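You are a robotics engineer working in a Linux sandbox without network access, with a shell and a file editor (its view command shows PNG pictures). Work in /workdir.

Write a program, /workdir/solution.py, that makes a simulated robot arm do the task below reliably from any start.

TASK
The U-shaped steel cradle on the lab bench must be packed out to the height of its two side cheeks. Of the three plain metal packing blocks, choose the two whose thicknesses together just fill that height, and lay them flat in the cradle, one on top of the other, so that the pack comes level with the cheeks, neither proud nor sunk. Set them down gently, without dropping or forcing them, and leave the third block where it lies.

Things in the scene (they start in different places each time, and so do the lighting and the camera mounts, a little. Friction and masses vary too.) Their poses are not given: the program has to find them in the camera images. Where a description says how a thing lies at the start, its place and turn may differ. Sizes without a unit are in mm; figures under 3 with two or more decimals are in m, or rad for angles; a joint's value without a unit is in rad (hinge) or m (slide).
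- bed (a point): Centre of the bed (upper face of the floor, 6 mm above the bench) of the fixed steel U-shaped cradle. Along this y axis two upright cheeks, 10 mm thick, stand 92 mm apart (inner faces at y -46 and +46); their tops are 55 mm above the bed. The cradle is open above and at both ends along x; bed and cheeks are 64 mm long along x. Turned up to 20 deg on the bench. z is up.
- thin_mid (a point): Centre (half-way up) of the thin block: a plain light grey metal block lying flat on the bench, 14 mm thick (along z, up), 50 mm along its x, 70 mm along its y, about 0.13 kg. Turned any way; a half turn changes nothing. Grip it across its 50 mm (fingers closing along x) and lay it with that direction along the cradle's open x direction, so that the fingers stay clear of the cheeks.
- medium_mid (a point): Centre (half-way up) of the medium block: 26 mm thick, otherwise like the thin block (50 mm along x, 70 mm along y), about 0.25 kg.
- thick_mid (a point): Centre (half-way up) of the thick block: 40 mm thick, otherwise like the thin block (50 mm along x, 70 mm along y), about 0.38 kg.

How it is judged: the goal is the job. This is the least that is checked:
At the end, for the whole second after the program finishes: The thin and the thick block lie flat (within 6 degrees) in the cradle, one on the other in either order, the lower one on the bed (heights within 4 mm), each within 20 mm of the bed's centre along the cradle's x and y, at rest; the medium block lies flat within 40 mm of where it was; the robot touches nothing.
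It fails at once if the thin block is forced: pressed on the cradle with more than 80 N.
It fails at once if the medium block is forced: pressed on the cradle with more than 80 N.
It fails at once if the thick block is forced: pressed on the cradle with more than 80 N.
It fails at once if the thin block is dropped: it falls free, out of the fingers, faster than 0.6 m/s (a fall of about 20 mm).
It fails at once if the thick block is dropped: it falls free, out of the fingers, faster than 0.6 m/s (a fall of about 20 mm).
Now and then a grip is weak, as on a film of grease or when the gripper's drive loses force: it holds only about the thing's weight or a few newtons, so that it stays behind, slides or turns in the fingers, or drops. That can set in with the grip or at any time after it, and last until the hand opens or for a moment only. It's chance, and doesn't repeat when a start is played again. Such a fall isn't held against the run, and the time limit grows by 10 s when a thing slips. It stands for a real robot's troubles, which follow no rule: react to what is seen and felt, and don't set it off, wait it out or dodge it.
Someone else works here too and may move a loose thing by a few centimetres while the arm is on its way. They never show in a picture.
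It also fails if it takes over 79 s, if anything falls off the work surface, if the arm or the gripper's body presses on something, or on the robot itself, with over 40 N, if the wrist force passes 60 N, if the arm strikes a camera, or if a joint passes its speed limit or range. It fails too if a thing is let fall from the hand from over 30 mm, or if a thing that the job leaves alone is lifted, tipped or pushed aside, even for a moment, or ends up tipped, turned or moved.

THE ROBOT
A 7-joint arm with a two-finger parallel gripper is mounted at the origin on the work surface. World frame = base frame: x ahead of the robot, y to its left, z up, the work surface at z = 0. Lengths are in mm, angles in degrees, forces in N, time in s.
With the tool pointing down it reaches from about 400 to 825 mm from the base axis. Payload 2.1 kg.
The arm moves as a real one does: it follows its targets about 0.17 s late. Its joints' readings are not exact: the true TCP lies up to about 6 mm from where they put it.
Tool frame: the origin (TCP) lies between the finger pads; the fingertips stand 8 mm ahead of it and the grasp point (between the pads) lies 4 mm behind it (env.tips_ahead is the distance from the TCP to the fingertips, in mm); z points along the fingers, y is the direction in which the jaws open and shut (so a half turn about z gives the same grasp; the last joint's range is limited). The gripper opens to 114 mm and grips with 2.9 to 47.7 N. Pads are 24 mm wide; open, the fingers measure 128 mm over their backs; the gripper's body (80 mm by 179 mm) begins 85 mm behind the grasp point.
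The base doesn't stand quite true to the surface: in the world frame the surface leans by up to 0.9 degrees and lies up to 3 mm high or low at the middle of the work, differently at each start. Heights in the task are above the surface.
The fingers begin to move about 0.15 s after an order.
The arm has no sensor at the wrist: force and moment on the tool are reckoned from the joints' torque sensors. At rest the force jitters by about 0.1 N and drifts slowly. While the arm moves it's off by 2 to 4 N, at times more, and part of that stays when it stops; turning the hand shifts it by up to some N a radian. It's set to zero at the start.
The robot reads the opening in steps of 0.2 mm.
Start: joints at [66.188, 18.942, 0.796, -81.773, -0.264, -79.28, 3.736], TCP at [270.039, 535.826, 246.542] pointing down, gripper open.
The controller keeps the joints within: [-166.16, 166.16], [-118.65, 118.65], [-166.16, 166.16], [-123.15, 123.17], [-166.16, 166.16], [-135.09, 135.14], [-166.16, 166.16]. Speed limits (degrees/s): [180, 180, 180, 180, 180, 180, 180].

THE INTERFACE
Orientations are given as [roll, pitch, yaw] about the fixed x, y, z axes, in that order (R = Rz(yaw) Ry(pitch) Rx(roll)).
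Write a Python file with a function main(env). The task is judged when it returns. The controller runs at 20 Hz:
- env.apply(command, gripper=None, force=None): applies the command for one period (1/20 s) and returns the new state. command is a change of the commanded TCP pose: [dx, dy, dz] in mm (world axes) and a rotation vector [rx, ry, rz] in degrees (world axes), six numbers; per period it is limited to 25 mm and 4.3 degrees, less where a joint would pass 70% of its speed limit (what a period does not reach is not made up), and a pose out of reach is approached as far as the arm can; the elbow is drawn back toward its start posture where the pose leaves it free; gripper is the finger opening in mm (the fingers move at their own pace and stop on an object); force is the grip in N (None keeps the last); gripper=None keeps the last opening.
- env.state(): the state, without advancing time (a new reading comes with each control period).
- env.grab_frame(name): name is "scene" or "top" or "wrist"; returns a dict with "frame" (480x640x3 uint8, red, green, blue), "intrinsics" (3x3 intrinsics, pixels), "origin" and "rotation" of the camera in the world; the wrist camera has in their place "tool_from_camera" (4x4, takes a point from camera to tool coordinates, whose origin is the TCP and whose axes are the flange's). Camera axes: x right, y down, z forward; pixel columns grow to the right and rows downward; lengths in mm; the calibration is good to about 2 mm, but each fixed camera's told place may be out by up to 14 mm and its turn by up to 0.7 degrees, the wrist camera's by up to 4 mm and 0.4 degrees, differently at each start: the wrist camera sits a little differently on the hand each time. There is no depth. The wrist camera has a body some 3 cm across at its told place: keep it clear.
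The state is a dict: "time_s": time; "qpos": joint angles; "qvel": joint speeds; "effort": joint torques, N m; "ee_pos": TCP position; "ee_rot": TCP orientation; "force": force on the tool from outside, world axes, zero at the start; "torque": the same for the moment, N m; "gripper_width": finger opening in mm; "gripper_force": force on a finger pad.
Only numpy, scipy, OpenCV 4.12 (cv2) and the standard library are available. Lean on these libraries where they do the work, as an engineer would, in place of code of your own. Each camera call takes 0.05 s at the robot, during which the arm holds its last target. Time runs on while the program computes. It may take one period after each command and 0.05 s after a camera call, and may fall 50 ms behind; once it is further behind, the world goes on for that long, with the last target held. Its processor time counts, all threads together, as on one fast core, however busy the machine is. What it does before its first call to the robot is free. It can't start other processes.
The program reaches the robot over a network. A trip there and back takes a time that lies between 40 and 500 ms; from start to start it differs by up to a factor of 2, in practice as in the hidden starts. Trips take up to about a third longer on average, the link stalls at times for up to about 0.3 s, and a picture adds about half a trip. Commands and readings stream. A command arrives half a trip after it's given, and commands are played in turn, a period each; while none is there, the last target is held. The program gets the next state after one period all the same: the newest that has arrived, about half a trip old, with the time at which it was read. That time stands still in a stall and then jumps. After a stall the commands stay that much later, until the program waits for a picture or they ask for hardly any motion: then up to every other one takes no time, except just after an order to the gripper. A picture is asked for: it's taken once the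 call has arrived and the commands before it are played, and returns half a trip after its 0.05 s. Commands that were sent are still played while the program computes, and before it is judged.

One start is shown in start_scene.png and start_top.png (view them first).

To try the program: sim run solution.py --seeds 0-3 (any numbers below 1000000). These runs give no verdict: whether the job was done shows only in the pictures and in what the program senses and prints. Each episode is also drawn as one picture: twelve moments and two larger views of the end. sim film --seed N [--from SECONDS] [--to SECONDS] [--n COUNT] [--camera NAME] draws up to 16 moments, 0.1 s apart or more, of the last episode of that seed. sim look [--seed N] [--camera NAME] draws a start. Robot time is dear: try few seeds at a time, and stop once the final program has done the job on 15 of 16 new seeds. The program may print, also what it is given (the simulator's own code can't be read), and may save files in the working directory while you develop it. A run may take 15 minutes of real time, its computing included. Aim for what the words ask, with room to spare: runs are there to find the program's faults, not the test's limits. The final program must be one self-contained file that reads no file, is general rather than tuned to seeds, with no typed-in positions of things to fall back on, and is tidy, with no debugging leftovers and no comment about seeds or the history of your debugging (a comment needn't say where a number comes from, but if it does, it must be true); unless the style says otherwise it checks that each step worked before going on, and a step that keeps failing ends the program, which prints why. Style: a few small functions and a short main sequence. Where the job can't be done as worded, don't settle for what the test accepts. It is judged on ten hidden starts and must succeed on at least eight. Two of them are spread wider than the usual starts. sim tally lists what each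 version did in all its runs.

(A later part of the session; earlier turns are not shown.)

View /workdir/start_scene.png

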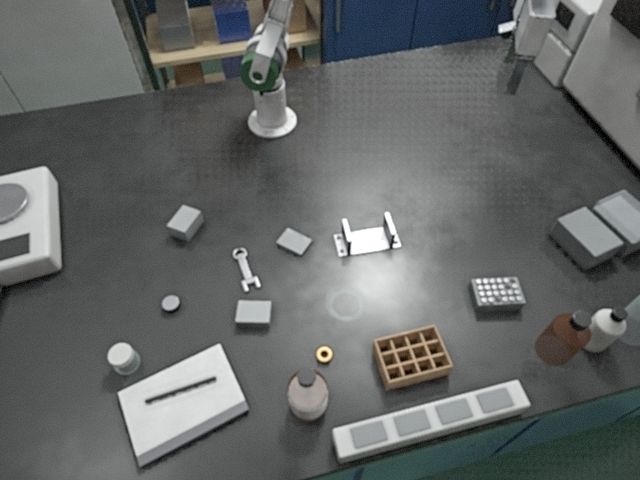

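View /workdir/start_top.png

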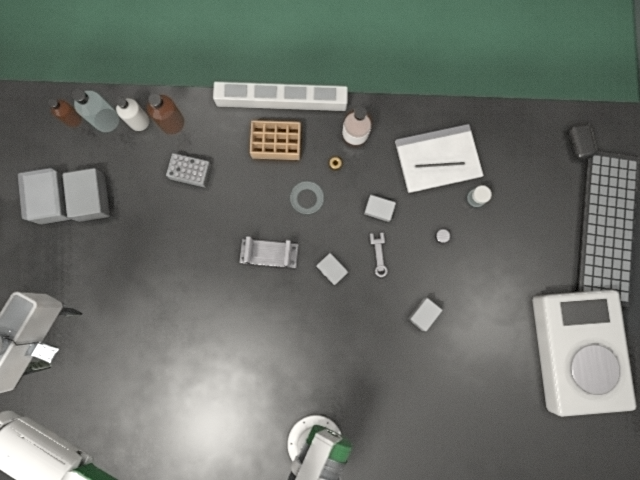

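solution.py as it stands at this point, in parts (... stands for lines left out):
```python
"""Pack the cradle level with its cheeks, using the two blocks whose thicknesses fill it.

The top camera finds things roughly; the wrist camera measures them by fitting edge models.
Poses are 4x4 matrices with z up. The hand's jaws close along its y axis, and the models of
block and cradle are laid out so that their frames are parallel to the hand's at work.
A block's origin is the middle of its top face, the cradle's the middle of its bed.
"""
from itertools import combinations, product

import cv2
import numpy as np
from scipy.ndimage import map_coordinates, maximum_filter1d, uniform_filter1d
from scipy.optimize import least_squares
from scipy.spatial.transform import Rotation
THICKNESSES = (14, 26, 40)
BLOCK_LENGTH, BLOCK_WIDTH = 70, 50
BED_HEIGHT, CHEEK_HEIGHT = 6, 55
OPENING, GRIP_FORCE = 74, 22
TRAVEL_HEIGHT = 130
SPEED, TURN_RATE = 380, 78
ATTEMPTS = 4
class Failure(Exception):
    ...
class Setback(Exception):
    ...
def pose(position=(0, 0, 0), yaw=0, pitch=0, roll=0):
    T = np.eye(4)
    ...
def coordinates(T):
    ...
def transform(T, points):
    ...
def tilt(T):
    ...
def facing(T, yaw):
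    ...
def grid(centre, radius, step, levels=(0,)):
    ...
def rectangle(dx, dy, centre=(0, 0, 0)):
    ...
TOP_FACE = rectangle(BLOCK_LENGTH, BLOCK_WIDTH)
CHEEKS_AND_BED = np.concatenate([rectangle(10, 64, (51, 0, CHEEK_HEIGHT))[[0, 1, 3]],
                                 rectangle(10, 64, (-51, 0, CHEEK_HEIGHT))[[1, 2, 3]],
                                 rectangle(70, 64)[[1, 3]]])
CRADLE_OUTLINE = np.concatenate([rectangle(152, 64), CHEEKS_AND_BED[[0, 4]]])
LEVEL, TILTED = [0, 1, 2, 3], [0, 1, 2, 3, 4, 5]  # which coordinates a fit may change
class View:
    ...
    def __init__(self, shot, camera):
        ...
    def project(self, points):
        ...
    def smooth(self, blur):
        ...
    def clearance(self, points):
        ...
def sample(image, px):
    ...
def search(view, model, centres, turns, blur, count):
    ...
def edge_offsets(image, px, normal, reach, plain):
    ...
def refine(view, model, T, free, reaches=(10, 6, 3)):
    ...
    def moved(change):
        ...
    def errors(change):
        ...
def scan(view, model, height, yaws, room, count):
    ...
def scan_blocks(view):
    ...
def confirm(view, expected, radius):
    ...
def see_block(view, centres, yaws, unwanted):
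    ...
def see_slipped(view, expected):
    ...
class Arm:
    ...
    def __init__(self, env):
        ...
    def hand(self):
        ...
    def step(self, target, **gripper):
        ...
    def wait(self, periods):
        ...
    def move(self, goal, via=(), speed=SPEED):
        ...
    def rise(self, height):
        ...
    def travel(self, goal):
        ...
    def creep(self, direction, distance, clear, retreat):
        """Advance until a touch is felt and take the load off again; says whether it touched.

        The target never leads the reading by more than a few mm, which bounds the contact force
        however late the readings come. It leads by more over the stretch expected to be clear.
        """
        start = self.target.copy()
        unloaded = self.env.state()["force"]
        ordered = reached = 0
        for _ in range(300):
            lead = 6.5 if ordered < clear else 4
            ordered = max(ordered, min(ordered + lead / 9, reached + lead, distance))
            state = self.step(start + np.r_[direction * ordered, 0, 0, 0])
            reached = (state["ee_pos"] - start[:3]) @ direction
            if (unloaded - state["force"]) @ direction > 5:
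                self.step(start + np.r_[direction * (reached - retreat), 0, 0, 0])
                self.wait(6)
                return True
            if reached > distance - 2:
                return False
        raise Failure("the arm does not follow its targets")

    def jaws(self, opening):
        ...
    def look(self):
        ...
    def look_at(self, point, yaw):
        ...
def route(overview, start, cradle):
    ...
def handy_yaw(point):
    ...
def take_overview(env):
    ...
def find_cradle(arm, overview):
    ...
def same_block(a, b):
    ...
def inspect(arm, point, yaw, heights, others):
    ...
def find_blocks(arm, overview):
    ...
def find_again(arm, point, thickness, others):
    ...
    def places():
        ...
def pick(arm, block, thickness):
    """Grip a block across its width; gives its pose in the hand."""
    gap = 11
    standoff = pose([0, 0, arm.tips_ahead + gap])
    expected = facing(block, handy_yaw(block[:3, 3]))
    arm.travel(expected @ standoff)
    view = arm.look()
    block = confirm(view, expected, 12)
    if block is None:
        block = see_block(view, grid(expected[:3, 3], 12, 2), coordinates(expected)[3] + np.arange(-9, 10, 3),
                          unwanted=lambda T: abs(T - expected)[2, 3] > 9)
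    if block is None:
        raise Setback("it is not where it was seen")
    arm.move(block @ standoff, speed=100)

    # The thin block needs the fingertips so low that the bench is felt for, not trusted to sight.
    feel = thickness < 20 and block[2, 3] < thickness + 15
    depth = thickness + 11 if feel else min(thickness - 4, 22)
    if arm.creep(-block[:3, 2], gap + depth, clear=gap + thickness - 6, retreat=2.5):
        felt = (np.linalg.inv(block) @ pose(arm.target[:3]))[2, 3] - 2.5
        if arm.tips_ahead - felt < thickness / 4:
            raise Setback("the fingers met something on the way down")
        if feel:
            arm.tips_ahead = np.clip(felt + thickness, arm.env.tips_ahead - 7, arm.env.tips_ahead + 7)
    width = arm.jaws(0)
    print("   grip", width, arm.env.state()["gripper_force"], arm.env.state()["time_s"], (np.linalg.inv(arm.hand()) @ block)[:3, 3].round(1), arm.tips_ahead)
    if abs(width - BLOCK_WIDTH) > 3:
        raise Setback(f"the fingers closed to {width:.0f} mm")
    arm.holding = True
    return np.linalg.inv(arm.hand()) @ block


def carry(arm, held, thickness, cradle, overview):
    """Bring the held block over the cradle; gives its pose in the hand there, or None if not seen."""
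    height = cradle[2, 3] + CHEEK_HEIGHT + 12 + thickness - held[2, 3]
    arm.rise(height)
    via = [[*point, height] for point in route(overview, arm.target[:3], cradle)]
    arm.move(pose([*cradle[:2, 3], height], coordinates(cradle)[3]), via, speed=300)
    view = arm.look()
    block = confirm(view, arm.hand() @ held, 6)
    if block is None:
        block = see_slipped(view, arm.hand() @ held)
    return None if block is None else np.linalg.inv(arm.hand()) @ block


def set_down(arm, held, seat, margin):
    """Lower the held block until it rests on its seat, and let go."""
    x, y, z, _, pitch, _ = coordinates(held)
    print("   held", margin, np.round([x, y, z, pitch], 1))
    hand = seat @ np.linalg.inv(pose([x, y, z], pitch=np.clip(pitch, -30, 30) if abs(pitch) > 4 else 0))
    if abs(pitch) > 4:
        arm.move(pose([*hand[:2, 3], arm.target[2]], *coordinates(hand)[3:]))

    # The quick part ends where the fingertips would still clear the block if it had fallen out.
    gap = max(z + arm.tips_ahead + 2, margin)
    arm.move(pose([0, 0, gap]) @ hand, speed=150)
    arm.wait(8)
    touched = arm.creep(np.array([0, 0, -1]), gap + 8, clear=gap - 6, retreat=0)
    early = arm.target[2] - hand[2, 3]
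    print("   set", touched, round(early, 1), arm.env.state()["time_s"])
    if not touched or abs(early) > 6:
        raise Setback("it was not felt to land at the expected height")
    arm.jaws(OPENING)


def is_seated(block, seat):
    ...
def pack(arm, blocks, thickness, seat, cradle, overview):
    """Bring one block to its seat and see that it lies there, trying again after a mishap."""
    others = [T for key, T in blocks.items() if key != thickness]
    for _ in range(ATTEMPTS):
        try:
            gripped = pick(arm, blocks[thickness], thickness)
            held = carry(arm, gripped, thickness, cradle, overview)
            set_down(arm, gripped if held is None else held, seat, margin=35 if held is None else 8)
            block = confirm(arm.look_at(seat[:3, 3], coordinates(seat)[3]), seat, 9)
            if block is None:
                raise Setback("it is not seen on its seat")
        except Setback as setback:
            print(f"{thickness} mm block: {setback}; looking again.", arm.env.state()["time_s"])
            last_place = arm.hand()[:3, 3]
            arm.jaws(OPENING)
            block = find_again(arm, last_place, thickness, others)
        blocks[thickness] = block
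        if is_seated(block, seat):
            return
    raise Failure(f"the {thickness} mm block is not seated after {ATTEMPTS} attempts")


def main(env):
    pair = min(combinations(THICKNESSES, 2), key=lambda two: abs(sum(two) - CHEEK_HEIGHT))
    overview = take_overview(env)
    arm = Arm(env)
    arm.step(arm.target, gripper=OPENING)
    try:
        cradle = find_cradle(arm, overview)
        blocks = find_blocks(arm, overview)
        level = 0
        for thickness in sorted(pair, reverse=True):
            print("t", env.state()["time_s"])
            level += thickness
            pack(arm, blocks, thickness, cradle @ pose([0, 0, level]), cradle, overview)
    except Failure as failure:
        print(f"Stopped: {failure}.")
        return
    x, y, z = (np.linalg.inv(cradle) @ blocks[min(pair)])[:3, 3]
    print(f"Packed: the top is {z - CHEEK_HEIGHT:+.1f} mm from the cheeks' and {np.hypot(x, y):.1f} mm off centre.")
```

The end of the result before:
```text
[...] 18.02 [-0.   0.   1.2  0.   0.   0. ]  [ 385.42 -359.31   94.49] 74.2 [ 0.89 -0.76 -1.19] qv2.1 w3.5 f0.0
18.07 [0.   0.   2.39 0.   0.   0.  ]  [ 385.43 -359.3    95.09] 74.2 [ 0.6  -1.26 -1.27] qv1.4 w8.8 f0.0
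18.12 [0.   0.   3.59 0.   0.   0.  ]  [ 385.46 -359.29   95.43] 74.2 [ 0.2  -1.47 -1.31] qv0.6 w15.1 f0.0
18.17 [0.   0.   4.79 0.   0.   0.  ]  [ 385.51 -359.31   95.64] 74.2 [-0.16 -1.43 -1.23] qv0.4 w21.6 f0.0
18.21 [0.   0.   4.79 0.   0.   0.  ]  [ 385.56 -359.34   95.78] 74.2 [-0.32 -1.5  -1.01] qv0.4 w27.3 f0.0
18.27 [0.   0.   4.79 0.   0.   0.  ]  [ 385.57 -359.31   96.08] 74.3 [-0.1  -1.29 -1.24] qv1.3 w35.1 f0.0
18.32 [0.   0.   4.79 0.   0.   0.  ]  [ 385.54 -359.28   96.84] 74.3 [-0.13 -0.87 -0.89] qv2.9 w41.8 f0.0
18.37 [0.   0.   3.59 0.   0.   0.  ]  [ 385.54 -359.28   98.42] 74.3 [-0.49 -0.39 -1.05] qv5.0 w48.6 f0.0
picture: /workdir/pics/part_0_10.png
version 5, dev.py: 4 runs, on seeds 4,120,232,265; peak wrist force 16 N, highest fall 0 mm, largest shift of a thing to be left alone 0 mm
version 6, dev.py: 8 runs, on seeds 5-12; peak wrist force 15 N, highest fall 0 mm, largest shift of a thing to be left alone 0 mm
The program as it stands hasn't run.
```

```bash
cd /workdir; cp solution.py verbose.py; python3 - <<'E'
import re
s=open('solution.py').read()
s=re.sub(r'^ *print\("(   |t",).*\n','',s,flags=re.M)
def rep(a,b):
    global s
    assert s.count(a)==1,a
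    s=s.replace(a,b)
rep('''print(f"{thickness} mm block: {setback}; looking again.", arm.env.state()["time_s"])''','''print(f"At {arm.env.state()['time_s']:.1f} s, the {thickness} mm block: {setback}.")''')
rep('CHEEK_HEIGHT + 12 + thickness','CHEEK_HEIGHT + 18 + thickness')
rep('''            held = carry(arm, gripped, thickness, cradle, overview)
            set_down(arm, gripped if held is None else held, seat, margin=35 if held is None else 8)
''','''            held = carry(arm, gripped, thickness, cradle, overview)
            set_down(arm, gripped if held is None else held, seat, sure=held is not None)
''')
rep('def set_down(arm, held, seat, margin):','def set_down(arm, held, seat, sure):')
rep('''    # The quick part ends where the fingertips would still clear the block if it had fallen out.
    gap = max(z + arm.tips_ahead + 2, margin)
''','''    # The quick part ends where the fingertips would still clear the block if it had fallen out,
    # and well before that if the block may hang askew.
    gap = max(z + arm.tips_ahead + 2, 8 if sure and abs(pitch) < 30 else 35)
''')
rep('''    early = arm.target[2] - hand[2, 3]
    if not touched or abs(early) > 6:''','''    if not touched or abs(arm.target[2] - hand[2, 3]) > 6:''')
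rep('''print(f"Packed: the top is {z - CHEEK_HEIGHT:+.1f} mm from the cheeks' and {np.hypot(x, y):.1f} mm off centre.")''','''print(f"Packed: its top is seen {z - CHEEK_HEIGHT:+.1f} mm from level and {np.hypot(x, y):.1f} mm off centre.")''')
rep('''    """Advance until a touch is felt and take the load off again; says whether it touched.
''','''    """Advance until a touch is felt, then unload and retreat; says whether it touched.
''')
rep('''    if arm.creep(-block[:3, 2], gap + depth, clear=gap + thickness - 6, retreat=2.5):
        felt = (np.linalg.inv(block) @ pose(arm.target[:3]))[2, 3] - 2.5
        if arm.tips_ahead - felt < thickness / 4:
            raise Setback("the fingers met something on the way down")
        if feel:
            arm.tips_ahead = np.clip(felt + thickness, arm.env.tips_ahead - 7, arm.env.tips_ahead + 7)
''','''    if arm.creep(-block[:3, 2], gap + depth, clear=gap + thickness - 6, retreat=retreat):
        above_top = transform(np.linalg.inv(block), arm.target[:3])[2] - retreat
        if arm.tips_ahead - above_top < thickness / 4:
            raise Setback("the fingers met something on the way down")
        if feel:
            arm.tips_ahead = np.clip(above_top + thickness, arm.env.tips_ahead - 7, arm.env.tips_ahead + 7)
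''')
rep("    gap = 11\n","    gap, retreat = 11, 2.5\n")
rep("Poses are 4x4","Units are mm, degrees and N. Poses are 4x4")
rep('''Units are mm, degrees and N. Poses are 4x4 matrices with z up. The hand's jaws close along its y axis, and the models of
block and cradle are laid out so that their frames are parallel to the hand's at work.
''','''Units are mm, degrees and N. Poses are 4x4 matrices with z up. The hand's jaws close along its
y axis, and the models of block and cradle are laid out parallel to the hand at work.
''')
open('solution.py','w').write(s)
E
cat solution.py; python3 -m pyflakes solution.py
```

```text
"""Pack the cradle level with its cheeks, using the two blocks whose thicknesses fill it.

The top camera finds things roughly; the wrist camera measures them by fitting edge models.
Units are mm, degrees and N. Poses are 4x4 matrices with z up. The hand's jaws close along its
y axis, and the models of block and cradle are laid out parallel to the hand at work.
A block's origin is the middle of its top face, the cradle's the middle of its bed.
"""
from itertools import combinations, product

import cv2
import numpy as np
from scipy.ndimage import map_coordinates, maximum_filter1d, uniform_filter1d
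from scipy.optimize import least_squares
from scipy.spatial.transform import Rotation

THICKNESSES = (14, 26, 40)
BLOCK_LENGTH, BLOCK_WIDTH = 70, 50
BED_HEIGHT, CHEEK_HEIGHT = 6, 55
OPENING, GRIP_FORCE = 74, 22
TRAVEL_HEIGHT = 130
SPEED, TURN_RATE = 380, 78
ATTEMPTS = 4


class Failure(Exception):
    """A step that keeps failing: it ends the program."""


class Setback(Exception):
    """A step went wrong in a way that a new attempt can mend."""


# ---------------------------------------------------------------- geometry

def pose(position=(0, 0, 0), yaw=0, pitch=0, roll=0):
    T = np.eye(4)
    T[:3, :3] = Rotation.from_euler("ZYX", [yaw, pitch, roll], degrees=True).as_matrix()
    T[:3, 3] = position
    return T


def coordinates(T):
    """x, y, z, yaw, pitch, roll; the yaw wraps where the hand never turns to."""
    yaw, pitch, roll = Rotation.from_matrix(T[:3, :3]).as_euler("ZYX", degrees=True)
    return np.r_[T[:3, 3], (yaw + 110) % 360 - 110, pitch, roll]


def transform(T, points):
    return points @ T[:3, :3].T + T[:3, 3]


def tilt(T):
    return np.degrees(np.arccos(min(T[2, 2], 1)))


def facing(T, yaw):
    """The pose or its half turn, whichever is nearer to the given yaw."""
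    return T if np.cos(np.radians(coordinates(T)[3] - yaw)) > 0 else T @ pose(yaw=180)


def grid(centre, radius, step, levels=(0,)):
    axis = np.arange(-radius, radius + step / 2, step)
    return np.stack(np.meshgrid(axis, axis, levels), axis=-1).reshape(-1, 3) + centre


def rectangle(dx, dy, centre=(0, 0, 0)):
    corners = np.array([[1, 1, 0], [1, -1, 0], [-1, -1, 0], [-1, 1, 0]]) * [dx / 2, dy / 2, 0] + centre
    return np.stack([corners, np.roll(corners, -1, axis=0)], axis=1)


TOP_FACE = rectangle(BLOCK_LENGTH, BLOCK_WIDTH)
CHEEKS_AND_BED = np.concatenate([rectangle(10, 64, (51, 0, CHEEK_HEIGHT))[[0, 1, 3]],
                                 rectangle(10, 64, (-51, 0, CHEEK_HEIGHT))[[1, 2, 3]],
                                 rectangle(70, 64)[[1, 3]]])
CRADLE_OUTLINE = np.concatenate([rectangle(152, 64), CHEEKS_AND_BED[[0, 4]]])
LEVEL, TILTED = [0, 1, 2, 3], [0, 1, 2, 3, 4, 5]  # which coordinates a fit may change


# ---------------------------------------------------------------- vision

class View:
    """A picture together with the pose of the camera that took it."""

    def __init__(self, shot, camera):
        self.colour = shot["frame"]
        self.grey = cv2.cvtColor(self.colour, cv2.COLOR_RGB2GRAY).astype(np.float32)
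        self.matrix = shot["intrinsics"] @ np.linalg.inv(camera)[:3]

    def project(self, points):
        p = points @ self.matrix[:, :3].T + self.matrix[:, 3]
        return p[..., :2] / p[..., 2:]

    def smooth(self, blur):
        return cv2.GaussianBlur(self.grey, (0, 0), blur)

    def clearance(self, points):
        """Distance in mm from each point to the nearest edge in the picture."""
        edges = cv2.Canny(self.smooth(0.8).astype(np.uint8), 25, 50)
        distance = cv2.distanceTransform(255 - edges, cv2.DIST_L2, 3)
        px = self.project(points)
        scale = np.linalg.norm(self.project(points + [0, 1, 0]) - px, axis=-1)
        return sample(distance, px) / scale


def sample(image, px):
    return map_coordinates(image, [px[..., 1], px[..., 0]], order=1, mode="nearest")


def search(view, model, centres, turns, blur, count):
    """The best placements of an edge model, well apart, by the gradient across its edges."""
    smooth = view.smooth(blur)
    gradient = (cv2.Sobel(smooth, -1, 1, 0) + 1j * cv2.Sobel(smooth, -1, 0, 1)) * blur / 8
    gradient = np.pad(gradient / (abs(gradient) + 6), 1)
    rows, columns = gradient.shape
    scores = []
    for turn in turns:
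        ends = view.project(centres[:, None, None] + transform(turn, model))
        ends = ends.astype(np.float32).view(np.complex64)
        span = ends[:, :, 1] - ends[:, :, 0]
        px = ends[:, :, 0] + (1.5 + 1.5j) + span * np.linspace(0.1, 0.9, 6, dtype=np.float32)
        g = gradient[px.imag.astype(int).clip(0, rows - 1), px.real.astype(int).clip(0, columns - 1)]
        g *= span.conj() / abs(span)
        strength = abs(g.imag.mean(-1)) - abs(g.real).mean(-1)
        scores.append(np.log(strength.clip(0.03)).mean(-1))
    score, best_turn = np.max(scores, axis=0), np.argmax(scores, axis=0)
    found = []
    while len(found) < count and score.max() > -np.inf:
        i = score.argmax()
        found.append(pose(centres[i]) @ turns[best_turn[i]])
        score[np.linalg.norm((centres - centres[i])[:, :2], axis=1) < 40] = -np.inf
    return found


def edge_offsets(image, px, normal, reach, plain):
    """How far along its outward normal each point lies from an edge, and whether there is one.

    A plain face ends at the first edge on the way out, however faint; otherwise the strongest counts.
    """
    steps = np.arange(-reach - 3, reach + 3.1, 0.25)
    profile = sample(image, px[:, :, None] + steps[:, None] * normal[:, :, None])
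    slope, steps = abs(profile[..., 4:] - profile[..., :-4]), steps[2:-2]
    halo = 0.42 * maximum_filter1d(slope, 21)
    peaks = (slope == maximum_filter1d(slope, 7)) & (slope > halo.clip(3)) & (abs(steps) <= reach)
    merit = peaks if plain else peaks * slope * np.exp(-0.5 * (steps / reach) ** 2)
    return steps[merit.argmax(-1)], peaks.any(-1)


def refine(view, model, T, free, reaches=(10, 6, 3)):
    """Fit an edge model to the picture; also gives the share of it that lies on an edge."""
    smooth = view.smooth(0.8)
    points = model[:, :1] + np.linspace(0.08, 0.92, 16)[:, None] * (model[:, 1:] - model[:, :1])

    def moved(change):
        q = np.zeros(6)
        q[free] = change
        return T @ pose(q[:3], *q[3:])

    def errors(change):
        shift = ((view.project(transform(moved(change), points)) - px) * normal).sum(-1)
        return ((shift - offset) * seen).ravel()

    px = view.project(transform(T, points))
    for reach in reaches:
        normal = (px[:, -1:] - px[:, :1])[..., ::-1] * [1, -1]
        normal /= np.linalg.norm(normal, axis=-1, keepdims=True)
        offset, seen = edge_offsets(smooth, px, normal, reach, plain=model is TOP_FACE)
        T = moved(least_squares(errors, np.zeros(len(free)), loss="cauchy", f_scale=reach / 4, max_nfev=15).x)
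        px = view.project(transform(T, points))
    return T, edge_offsets(smooth, px, normal, 1.25, plain=True)[1].mean()


def scan(view, model, height, yaws, room, count):
    """Rough poses of colourless things within reach, best first; room bounds their plain middle."""
    centres = grid([400, 0, height], 600, 3)
    radius = np.hypot(centres[:, 0], centres[:, 1])
    centres = centres[(radius > 250) & (radius < 830) & (centres[:, 0] > 100)]
    chroma = cv2.blur(np.ptp(view.colour, axis=2), (15, 15))
    gap = view.clearance(centres)
    centres = centres[(gap >= room[0]) & (gap <= room[1]) & (sample(chroma, view.project(centres)) < 35)]
    return search(view, model, centres, [pose(yaw=yaw) for yaw in yaws], 1.0, count)


def scan_blocks(view):
    return scan(view, TOP_FACE, np.mean(THICKNESSES), np.arange(0, 180, 7.5), (17, 30), 5)


def confirm(view, expected, radius):
    """Pose of a block that lies at the expected height and lean, and near the expected place; or None."""
    turns = [pose(yaw=yaw) @ pose((0, 0, 0), *coordinates(expected)[3:]) for yaw in range(-6, 7, 2)]
    guess, = search(view, TOP_FACE, grid(expected[:3, 3], radius, 1), turns, 1.5, 1)
    block, support = refine(view, TOP_FACE, guess, LEVEL, reaches=(4, 3))
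    return block if support > 0.8 and abs(block - expected)[2, 3] < 5 else None


def see_block(view, centres, yaws, unwanted):
    """Pose of a block whose top face shows about the given centres, or None."""
    for guess in search(view, TOP_FACE, centres, [pose(yaw=yaw) for yaw in yaws], 2.5, 3):
        for free, reaches in product((LEVEL, TILTED), ((10, 6, 3), (5, 3))):
            block, support = refine(view, TOP_FACE, guess, free, reaches)
            if support > 0.82 and tilt(block) < 35:
                if unwanted(block):
                    break
                return block if tilt(block) > 6 else pose(block[:3, 3], coordinates(block)[3])
    return None


def see_slipped(view, expected):
    """Pose of a held block that has slid or turned between the pads, or None."""
    slides = transform(expected, np.mgrid[-16:17:2, -4:5:2, -26:7:2].reshape(3, -1).T)
    fits = []
    for pitch in range(-45, 46, 15):
        turns = [pose(yaw=coordinates(expected)[3], pitch=pitch + turn) for turn in (-5, 0, 5)]
        guess, = search(view, TOP_FACE, slides, turns, 2.5, 1)
        fits.append(refine(view, TOP_FACE, guess, [0, 1, 2, 3, 4]))
    block, support = max(fits, key=lambda fit: fit[1])
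    return block if support > 0.78 else None


# ---------------------------------------------------------------- motion

class Arm:
    """Streams hand poses (x, y, z, yaw, pitch, roll) and watches the grip while holding."""

    def __init__(self, env):
        self.env = env
        self.holding = False
        self.tips_ahead = env.tips_ahead  # as the wrist camera would see it; corrected by touch
        self.home = self.hand()
        self.target = coordinates(self.home)

    def hand(self):
        state = self.env.state()
        return pose(state["ee_pos"], *state["ee_rot"][::-1]) @ pose(roll=180)

    def step(self, target, **gripper):
        turn = pose(target[:3], *target[3:])[:3, :3] @ pose(self.target[:3], *self.target[3:])[:3, :3].T
        command = np.r_[target[:3] - self.target[:3], Rotation.from_matrix(turn).as_rotvec(degrees=True)]
        self.target = target
        state = self.env.apply(command, **gripper)
        if self.holding and state["gripper_width"] < BLOCK_WIDTH - 6:
            self.holding = False
            raise Setback("it slipped out of the fingers")
        return state

    def wait(self, periods):
        return [self.step(self.target) for _ in range(periods)]

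    def move(self, goal, via=(), speed=SPEED):
        """Go to a pose by way of some points, rounding the corners and easing in and out."""
        goal = coordinates(goal)
        points = np.array([self.target[:3], *via, goal[:3]])
        along = np.r_[0, np.cumsum(np.linalg.norm(np.diff(points, axis=0), axis=1) + 1e-6)]
        turn = goal[3:] - self.target[3:]
        duration = max(along[-1] / speed, np.linalg.norm(turn) / TURN_RATE)
        share = np.pad(np.linspace(0, 1, int(duration * 20) + 2), 3, mode="edge")
        path = np.c_[np.transpose([np.interp(share * along[-1], along, axis) for axis in points.T]),
                     self.target[3:] + share[:, None] * turn]
        for target in uniform_filter1d(path, 7, axis=0, mode="nearest")[1:]:
            self.step(target)

    def rise(self, height):
        if self.target[2] < height - 3:
            self.move(pose([*self.target[:2], height], *self.target[3:]), speed=200)

    def travel(self, goal):
        """Up, across above the things on the bench, and down."""
        self.rise(TRAVEL_HEIGHT)
        overhead = goal.copy()
        overhead[2, 3] = max(goal[2, 3], TRAVEL_HEIGHT)
        self.move(overhead)
        if overhead[2, 3] > goal[2, 3]:
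            self.move(goal, speed=200)

    def creep(self, direction, distance, clear, retreat):
        """Advance until a touch is felt, then unload and retreat; says whether it touched.

        The target never leads the reading by more than a few mm, which bounds the contact force
        however late the readings come. It leads by more over the stretch expected to be clear.
        """
        start = self.target.copy()
        unloaded = self.env.state()["force"]
        ordered = reached = 0
        for _ in range(300):
            lead = 6.5 if ordered < clear else 4
            ordered = max(ordered, min(ordered + lead / 9, reached + lead, distance))
            state = self.step(start + np.r_[direction * ordered, 0, 0, 0])
            reached = (state["ee_pos"] - start[:3]) @ direction
            if (unloaded - state["force"]) @ direction > 5:
                self.step(start + np.r_[direction * (reached - retreat), 0, 0, 0])
                self.wait(6)
                return True
            if reached > distance - 2:
                return False
        raise Failure("the arm does not follow its targets")

    def jaws(self, opening):
        """Open or close the fingers and wait until they stand; gives their opening."""
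        self.holding = False
        before = self.step(self.target, gripper=opening, force=GRIP_FORCE)["gripper_width"]
        for _ in range(15):
            first, _, last = self.wait(3)
            width = last["gripper_width"]
            still = abs(width - first["gripper_width"]) < 0.3 and last["time_s"] > first["time_s"]
            if abs(width - opening) < 3 or (still and abs(width - before) > 3):
                break
        return width

    def look(self):
        """A wrist picture, taken at rest."""
        self.wait(10)
        for _ in range(4):
            shot = self.env.grab_frame("wrist")
            if np.abs(self.env.state()["qvel"]).max() < 1.6:
                break
        self.target = coordinates(self.hand())
        return View(shot, self.hand() @ pose(roll=180) @ shot["tool_from_camera"])

    def look_at(self, point, yaw):
        """A wrist picture from above, with the point clear of the fingers.

        Near its base the arm reaches only higher up.
        """
        height = TRAVEL_HEIGHT + max(0, 1.3 * (420 - np.hypot(*point[:2])))
        self.travel(pose([*point[:2], height], yaw) @ pose([-25, 0, 0]))
        return self.look()


def route(overview, start, cradle):
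    """Way points over bare bench that enter the cradle by an open end, not over a cheek."""
    if np.linalg.norm((start - cradle[:3, 3])[:2]) < 60:
        return []
    gates = transform(cradle, np.array([[0, 85, 0], [0, -85, 0]]))
    vias = grid((start + cradle[:3, 3]) / 2, 200, 40)
    paths = np.array([[start, via, gate] for via in vias for gate in gates]) * [1, 1, 0]
    legs = np.diff(paths, axis=1)
    points = paths[:, :-1, None] + np.linspace(0, 1, 20)[:, None] * legs[:, :, None]
    radius = np.linalg.norm(points, axis=-1)
    cost = 1 + 5 * (1 - overview.clearance(points) / 60).clip(0) + 100 * ((radius < 405) | (radius > 760))
    return paths[(cost.mean(-1) * np.linalg.norm(legs, axis=-1)).sum(-1).argmin(), 1:, :2]


# ---------------------------------------------------------------- the job

def handy_yaw(point):
    """A yaw that leaves the last joint a quarter turn either way and is near the cradle's."""
    return np.degrees(np.arctan2(point[1], point[0])) + 55


def take_overview(env):
    shot = env.grab_frame("top")
    return View(shot, pose(shot["origin"], *shot["rotation"][::-1]))


def find_cradle(arm, overview):
    for rough in scan(overview, CRADLE_OUTLINE, BED_HEIGHT, np.arange(50, 131, 5), (3, 36), 3):
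        yaw = coordinates(rough)[3]
        view = arm.look_at(rough[:3, 3], yaw)
        turns = [pose(yaw=yaw + turn) for turn in range(-9, 10, 3)]
        guess, = search(view, CHEEKS_AND_BED, grid(rough[:3, 3], 45, 2, (-6, 0, 6)), turns, 2.0, 1)
        cradle, support = refine(view, CHEEKS_AND_BED, guess, LEVEL)
        if support > 0.65:
            return cradle
    raise Failure("the cradle was not found")


def same_block(a, b):
    """Whether two sightings are of one block, which may have been shifted in between."""
    return np.linalg.norm((a - b)[:2, 3]) < 60 and abs((a - b)[2, 3]) < 6 and tilt(a) < 6


def inspect(arm, point, yaw, heights, others):
    """Measure from above a block near a point that is none of the others; None if there is none."""
    return see_block(arm.look_at(point, yaw), grid([*point[:2], 0], 75, 3, heights), range(0, 180, 5),
                     unwanted=lambda T: any(same_block(T, other) for other in others))


def find_blocks(arm, overview):
    """Each block's pose by its thickness, told apart by the heights of their top faces."""
    rough = [T[:3, 3] for T in scan_blocks(overview)]
    blocks = []
    for point in sorted(rough[:3], key=lambda p: -p[1]) + rough[3:]:
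        block = inspect(arm, point, handy_yaw(point), (18, 36), blocks)
        if block is not None:
            blocks.append(block)
        if len(blocks) == len(THICKNESSES):
            blocks.sort(key=lambda T: T[2, 3])
            if np.ptp([T[2, 3] for T in blocks] - np.array(THICKNESSES)) > 12:
                raise Failure("the blocks' heights do not match their thicknesses")
            return dict(zip(THICKNESSES, blocks))
    raise Failure(f"{len(blocks)} blocks were found instead of {len(THICKNESSES)}")


def find_again(arm, point, thickness, others):
    """Look for a block about a point, and failing that all over the bench."""
    def places():
        yield point
        arm.travel(arm.home)
        for T in scan_blocks(take_overview(arm.env)):
            if all(np.linalg.norm((T - other)[:2, 3]) > 35 for other in others):
                yield T[:3, 3]

    heights = np.arange(thickness - 1, BED_HEIGHT + CHEEK_HEIGHT + 8, 12)
    for place in places():
        block = inspect(arm, place, arm.target[3], heights, others)
        if block is not None:
            return block
    raise Failure(f"the {thickness} mm block is lost, or no longer lies on a large face")


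def pick(arm, block, thickness):
    """Grip a block across its width; gives its pose in the hand."""
    gap, retreat = 11, 2.5
    standoff = pose([0, 0, arm.tips_ahead + gap])
    expected = facing(block, handy_yaw(block[:3, 3]))
    arm.travel(expected @ standoff)
    view = arm.look()
    block = confirm(view, expected, 12)
    if block is None:
        block = see_block(view, grid(expected[:3, 3], 12, 2), coordinates(expected)[3] + np.arange(-9, 10, 3),
                          unwanted=lambda T: abs(T - expected)[2, 3] > 9)
    if block is None:
        raise Setback("it is not where it was seen")
    arm.move(block @ standoff, speed=100)

    # The thin block needs the fingertips so low that the bench is felt for, not trusted to sight.
    feel = thickness < 20 and block[2, 3] < thickness + 15
    depth = thickness + 11 if feel else min(thickness - 4, 22)
    if arm.creep(-block[:3, 2], gap + depth, clear=gap + thickness - 6, retreat=retreat):
        above_top = transform(np.linalg.inv(block), arm.target[:3])[2] - retreat
        if arm.tips_ahead - above_top < thickness / 4:
            raise Setback("the fingers met something on the way down")
        if feel:
            arm.tips_ahead = np.clip(above_top + thickness, arm.env.tips_ahead - 7, arm.env.tips_ahead + 7)
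    width = arm.jaws(0)
    if abs(width - BLOCK_WIDTH) > 3:
        raise Setback(f"the fingers closed to {width:.0f} mm")
    arm.holding = True
    return np.linalg.inv(arm.hand()) @ block


def carry(arm, held, thickness, cradle, overview):
    """Bring the held block over the cradle; gives its pose in the hand there, or None if not seen."""
    height = cradle[2, 3] + CHEEK_HEIGHT + 18 + thickness - held[2, 3]
    arm.rise(height)
    via = [[*point, height] for point in route(overview, arm.target[:3], cradle)]
    arm.move(pose([*cradle[:2, 3], height], coordinates(cradle)[3]), via, speed=300)
    view = arm.look()
    block = confirm(view, arm.hand() @ held, 6)
    if block is None:
        block = see_slipped(view, arm.hand() @ held)
    return None if block is None else np.linalg.inv(arm.hand()) @ block


def set_down(arm, held, seat, sure):
    """Lower the held block until it rests on its seat, and let go."""
    x, y, z, _, pitch, _ = coordinates(held)
    hand = seat @ np.linalg.inv(pose([x, y, z], pitch=np.clip(pitch, -30, 30) if abs(pitch) > 4 else 0))
    if abs(pitch) > 4:
        arm.move(pose([*hand[:2, 3], arm.target[2]], *coordinates(hand)[3:]))

    # The quick part ends where the fingertips would still clear the block if it had fallen out,
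    # and well before that if the block may hang askew.
    gap = max(z + arm.tips_ahead + 2, 8 if sure and abs(pitch) < 30 else 35)
    arm.move(pose([0, 0, gap]) @ hand, speed=150)
    arm.wait(8)
    touched = arm.creep(np.array([0, 0, -1]), gap + 8, clear=gap - 6, retreat=0)
    if not touched or abs(arm.target[2] - hand[2, 3]) > 6:
        raise Setback("it was not felt to land at the expected height")
    arm.jaws(OPENING)


def is_seated(block, seat):
    x, y, z = (np.linalg.inv(seat) @ block)[:3, 3]
    return max(abs(x), abs(y)) < 9 and abs(z) < 6 and tilt(block) < 6


def pack(arm, blocks, thickness, seat, cradle, overview):
    """Bring one block to its seat and see that it lies there, trying again after a mishap."""
    others = [T for key, T in blocks.items() if key != thickness]
    for _ in range(ATTEMPTS):
        try:
            gripped = pick(arm, blocks[thickness], thickness)
            held = carry(arm, gripped, thickness, cradle, overview)
            set_down(arm, gripped if held is None else held, seat, sure=held is not None)
            block = confirm(arm.look_at(seat[:3, 3], coordinates(seat)[3]), seat, 9)
            if block is None:
                raise Setback("it is not seen on its seat")
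        except Setback as setback:
            print(f"At {arm.env.state()['time_s']:.1f} s, the {thickness} mm block: {setback}.")
            last_place = arm.hand()[:3, 3]
            arm.jaws(OPENING)
            block = find_again(arm, last_place, thickness, others)
        blocks[thickness] = block
        if is_seated(block, seat):
            return
    raise Failure(f"the {thickness} mm block is not seated after {ATTEMPTS} attempts")


def main(env):
    pair = min(combinations(THICKNESSES, 2), key=lambda two: abs(sum(two) - CHEEK_HEIGHT))
    overview = take_overview(env)
    arm = Arm(env)
    arm.step(arm.target, gripper=OPENING)
    try:
        cradle = find_cradle(arm, overview)
        blocks = find_blocks(arm, overview)
        level = 0
        for thickness in sorted(pair, reverse=True):
            level += thickness
            pack(arm, blocks, thickness, cradle @ pose([0, 0, level]), cradle, overview)
    except Failure as failure:
        print(f"Stopped: {failure}.")
        return
    x, y, z = (np.linalg.inv(cradle) @ blocks[min(pair)])[:3, 3]
    print(f"Packed: its top is seen {z - CHEEK_HEIGHT:+.1f} mm from level and {np.hypot(x, y):.1f} mm off centre.")
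```

```bash
cd /workdir; python3 - <<'E'
s=open('solution.py').read()
def rep(a,b):
    global s
    assert s.count(a)==1,a
    s=s.replace(a,b)
rep("ordered = reached = 0","ordered = reached = settling = 0")
rep("""            if reached > distance - 2:
""","""            settling += ordered == distance
            if reached > distance - 2 or settling > 20:
""")
rep("for point in sorted(rough[:3], key=lambda p: -p[1]) + rough[3:]:","for point in sorted(rough[:3], key=lambda p: -p[1]) + rough:  # a second round if one was missed")
rep("CHEEKS_AND_BED[[0, 4]]])\n","CHEEKS_AND_BED[[0, 4]]])  # base plate and cheeks\n")
open('solution.py','w').write(s)
E
sim run solution.py --seeds 1000-1007
```

```text
seed 1000: ran (44.97 s, 1.62 s of it while the program computed)
  peaks (forces smoothed over 0.04 s; joint_speed as a share of its limit): {'wrist_N': 17.94, 'joint_speed': 0.45}; upsets: ['thin was moved 30 mm at 6.4 s']
  printed:
    Packed: its top is seen -2.1 mm from level and 1.8 mm off centre.
seed 1001: ran (43.39 s, 1.59 s of it while the program computed)
  peaks (forces smoothed over 0.04 s; joint_speed as a share of its limit): {'wrist_N': 12.91, 'joint_speed': 0.39}; upsets: ['thin was moved 31 mm at 7.1 s']
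  printed:
    Packed: its top is seen -0.8 mm from level and 2.0 mm off centre.
seed 1002: ran (43.85 s, 1.52 s of it while the program computed)
  peaks (forces smoothed over 0.04 s; joint_speed as a share of its limit): {'wrist_N': 19.73, 'joint_speed': 0.37}
  printed:
    Packed: its top is seen -1.4 mm from level and 1.0 mm off centre.
seed 1003: ran (45.02 s, 2.02 s of it while the program computed)
  peaks (forces smoothed over 0.04 s; joint_speed as a share of its limit): {'wrist_N': 14.7, 'joint_speed': 0.42}; upsets: ['thin was moved 34 mm at 4.3 s']
  printed:
    At 41.8 s, the 14 mm block: it is not seen on its seat.
    Packed: its top is seen -0.5 mm from level and 1.1 mm off centre.
seed 1004: ran (45.23 s, 1.56 s of it while the program computed)
  peaks (forces smoothed over 0.04 s; joint_speed as a share of its limit): {'wrist_N': 21.02, 'joint_speed': 0.6}; upsets: ['thin was moved 32 mm at 4.0 s']
  printed:
    Packed: its top is seen -1.1 mm from level and 0.4 mm off centre.
seed 1005: ran (59.46 s, 1.85 s of it while the program computed)
  peaks (forces smoothed over 0.04 s; joint_speed as a share of its limit): {'wrist_N': 15.94, 'joint_speed': 0.39}
  printed:
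    At 25.8 s, the 40 mm block: it is not seen on its seat.
    Packed: its top is seen +0.7 mm from level and 1.0 mm off centre.
seed 1006: ran (45.26 s, 1.49 s of it while the program computed)
  peaks (forces smoothed over 0.04 s; joint_speed as a share of its limit): {'wrist_N': 13.43, 'joint_speed': 0.39}; upsets: ['thin was moved 27 mm at 4.5 s']
  printed:
    Packed: its top is seen -0.9 mm from level and 0.6 mm off centre.
seed 1007: ran (41.75 s, 1.52 s of it while the program computed)
  peaks (forces smoothed over 0.04 s; joint_speed as a share of its limit): {'wrist_N': 13.3, 'joint_speed': 0.31}; upsets: ['thin was moved 19 mm at 2.5 s']
  printed:
    Packed: its top is seen +2.8 mm from level and 2.5 mm off centre.
seed 1000 drawn, picture: /workdir/pics/film_28_1000.png
seed 1001 drawn, picture: /workdir/pics/film_28_1001.png
seed 1002 drawn, picture: /workdir/pics/film_28_1002.png
seed 1003 drawn, picture: /workdir/pics/film_28_1003.png
seed 1004 drawn, picture: /workdir/pics/film_28_1004.png
seed 1005 drawn, picture: /workdir/pics/film_28_1005.png
seed 1006 drawn, picture: /workdir/pics/film_28_1006.png
seed 1007 drawn, picture: /workdir/pics/film_28_1007.png
8 run
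```

View /workdir/pics/film_28_1005.png

```bash
cd /workdir; sim film --seed 1005 --from 21 --to 42 --n 16 --camera wrist
```

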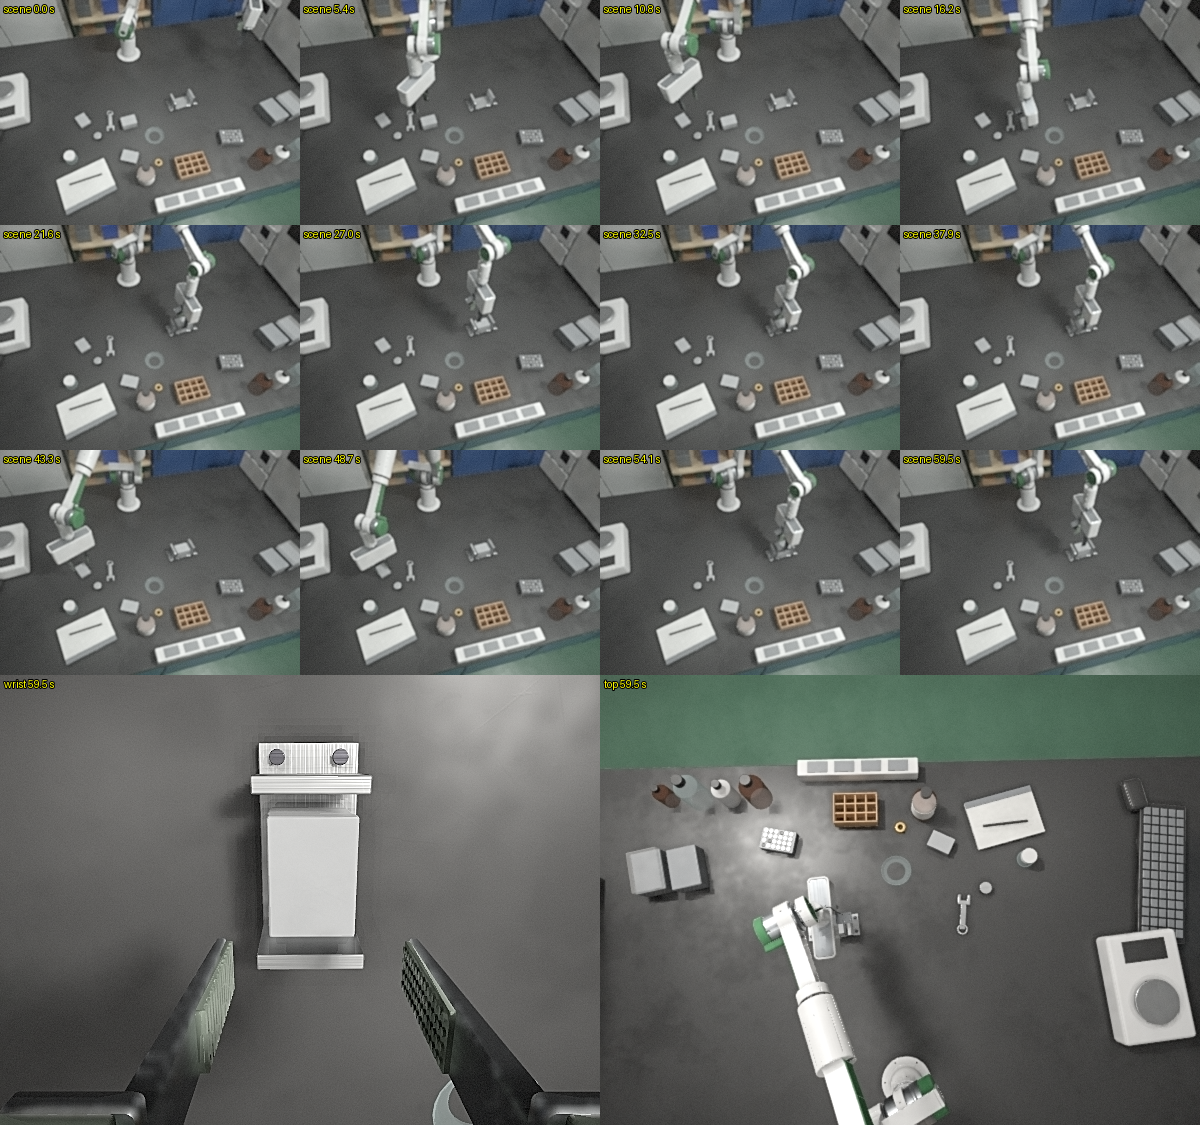

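```text
picture: /workdir/pics/part_1_1005.png
```

View /workdir/pics/part_1_1005.png

```bash
cd /workdir; sim run solution.py --seeds 1008-1015
```

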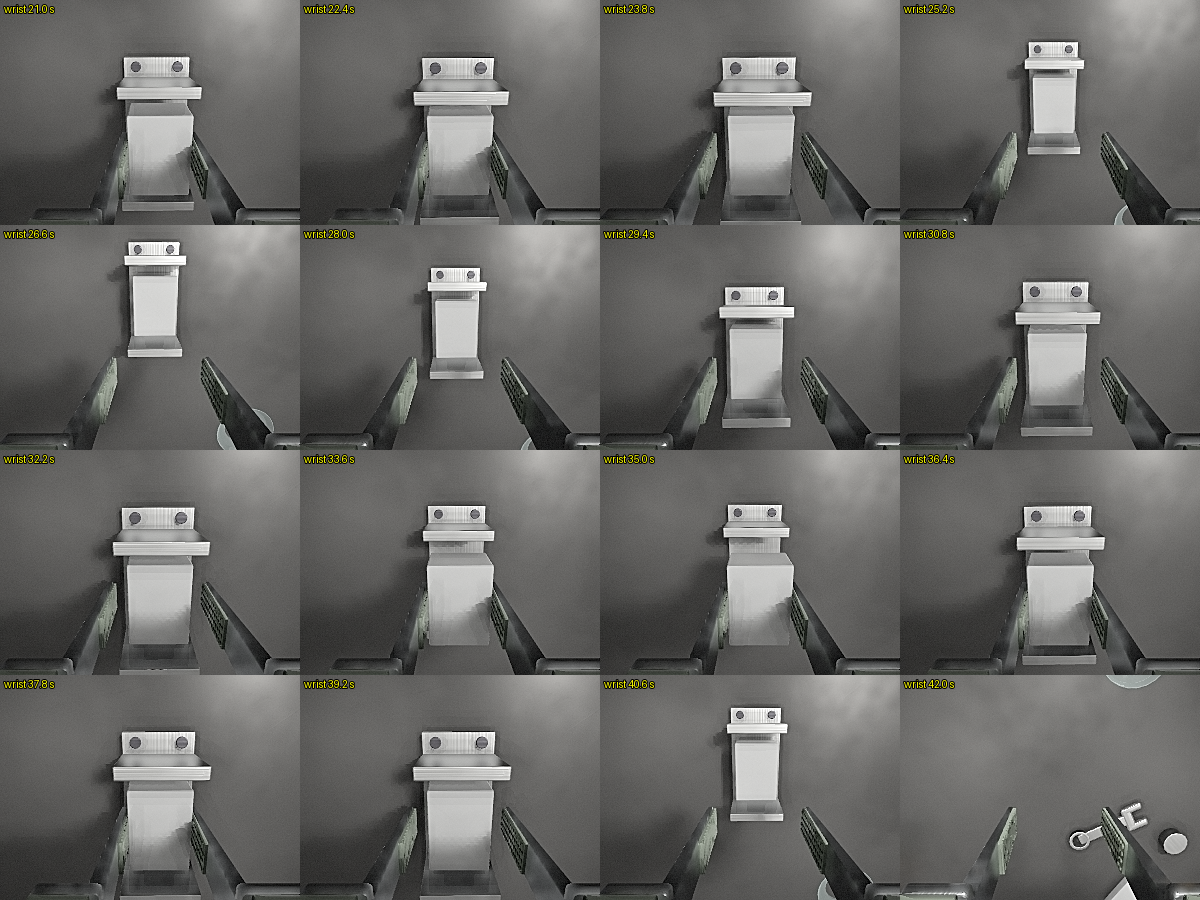

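```text
seed 1008: ran (48.82 s, 1.56 s of it while the program computed)
  peaks (forces smoothed over 0.04 s; joint_speed as a share of its limit): {'wrist_N': 12.66, 'joint_speed': 0.52}; upsets: ['thin was moved 19 mm at 4.7 s']
  printed:
    Packed: its top is seen -3.1 mm from level and 1.2 mm off centre.
seed 1009: ran (44.63 s, 1.49 s of it while the program computed)
  peaks (forces smoothed over 0.04 s; joint_speed as a share of its limit): {'wrist_N': 13.57, 'joint_speed': 0.32}; upsets: ['thin was moved 32 mm at 4.3 s']
  printed:
    Packed: its top is seen -1.7 mm from level and 0.9 mm off centre.
seed 1010: ran (44.68 s, 1.5 s of it while the program computed)
  peaks (forces smoothed over 0.04 s; joint_speed as a share of its limit): {'wrist_N': 13.79, 'joint_speed': 0.5}
  printed:
    Packed: its top is seen -1.4 mm from level and 1.5 mm off centre.
seed 1011: ran (41.09 s, 1.4 s of it while the program computed)
  peaks (forces smoothed over 0.04 s; joint_speed as a share of its limit): {'wrist_N': 21.33, 'joint_speed': 0.31}; upsets: ['thin was moved 32 mm at 4.1 s']
  printed:
    Packed: its top is seen -1.2 mm from level and 1.1 mm off centre.
seed 1012: ran (43.54 s, 1.58 s of it while the program computed)
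  peaks (forces smoothed over 0.04 s; joint_speed as a share of its limit): {'wrist_N': 14.45, 'joint_speed': 0.41}
  printed:
    Packed: its top is seen -3.1 mm from level and 1.7 mm off centre.
seed 1013: ran (56.95 s, 1.97 s of it while the program computed)
  peaks (forces smoothed over 0.04 s; joint_speed as a share of its limit): {'wrist_N': 10.95, 'joint_speed': 0.38}; upsets: ['thin was moved 30 mm at 6.8 s']
  printed:
    At 37.7 s, the 14 mm block: it slipped out of the fingers.
    Packed: its top is seen -1.9 mm from level and 2.9 mm off centre.
seed 1014: ran (48.12 s, 1.85 s of it while the program computed)
  peaks (forces smoothed over 0.04 s; joint_speed as a share of its limit): {'wrist_N': 15.21, 'joint_speed': 0.45}
  printed:
    At 27.6 s, the 40 mm block: it is not seen on its seat.
    Packed: its top is seen -2.2 mm from level and 1.8 mm off centre.
seed 1015: ran (56.48 s, 2.08 s of it while the program computed)
  peaks (forces smoothed over 0.04 s; joint_speed as a share of its limit): {'wrist_N': 17.32, 'joint_speed': 0.39}; upsets: ['thin was moved 29 mm at 4.5 s']
  printed:
    At 42.5 s, the 14 mm block: it is not seen on its seat.
    Packed: its top is seen -1.8 mm from level and 4.8 mm off centre.
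seed 1008 drawn, picture: /workdir/pics/film_36_1008.png
seed 1009 drawn, picture: /workdir/pics/film_36_1009.png
seed 1010 drawn, picture: /workdir/pics/film_36_1010.png
seed 1011 drawn, picture: /workdir/pics/film_36_1011.png
seed 1012 drawn, picture: /workdir/pics/film_36_1012.png
seed 1013 drawn, picture: /workdir/pics/film_36_1013.png
seed 1014 drawn, picture: /workdir/pics/film_36_1014.png
seed 1015 drawn, picture: /workdir/pics/film_36_1015.png
8 run
```

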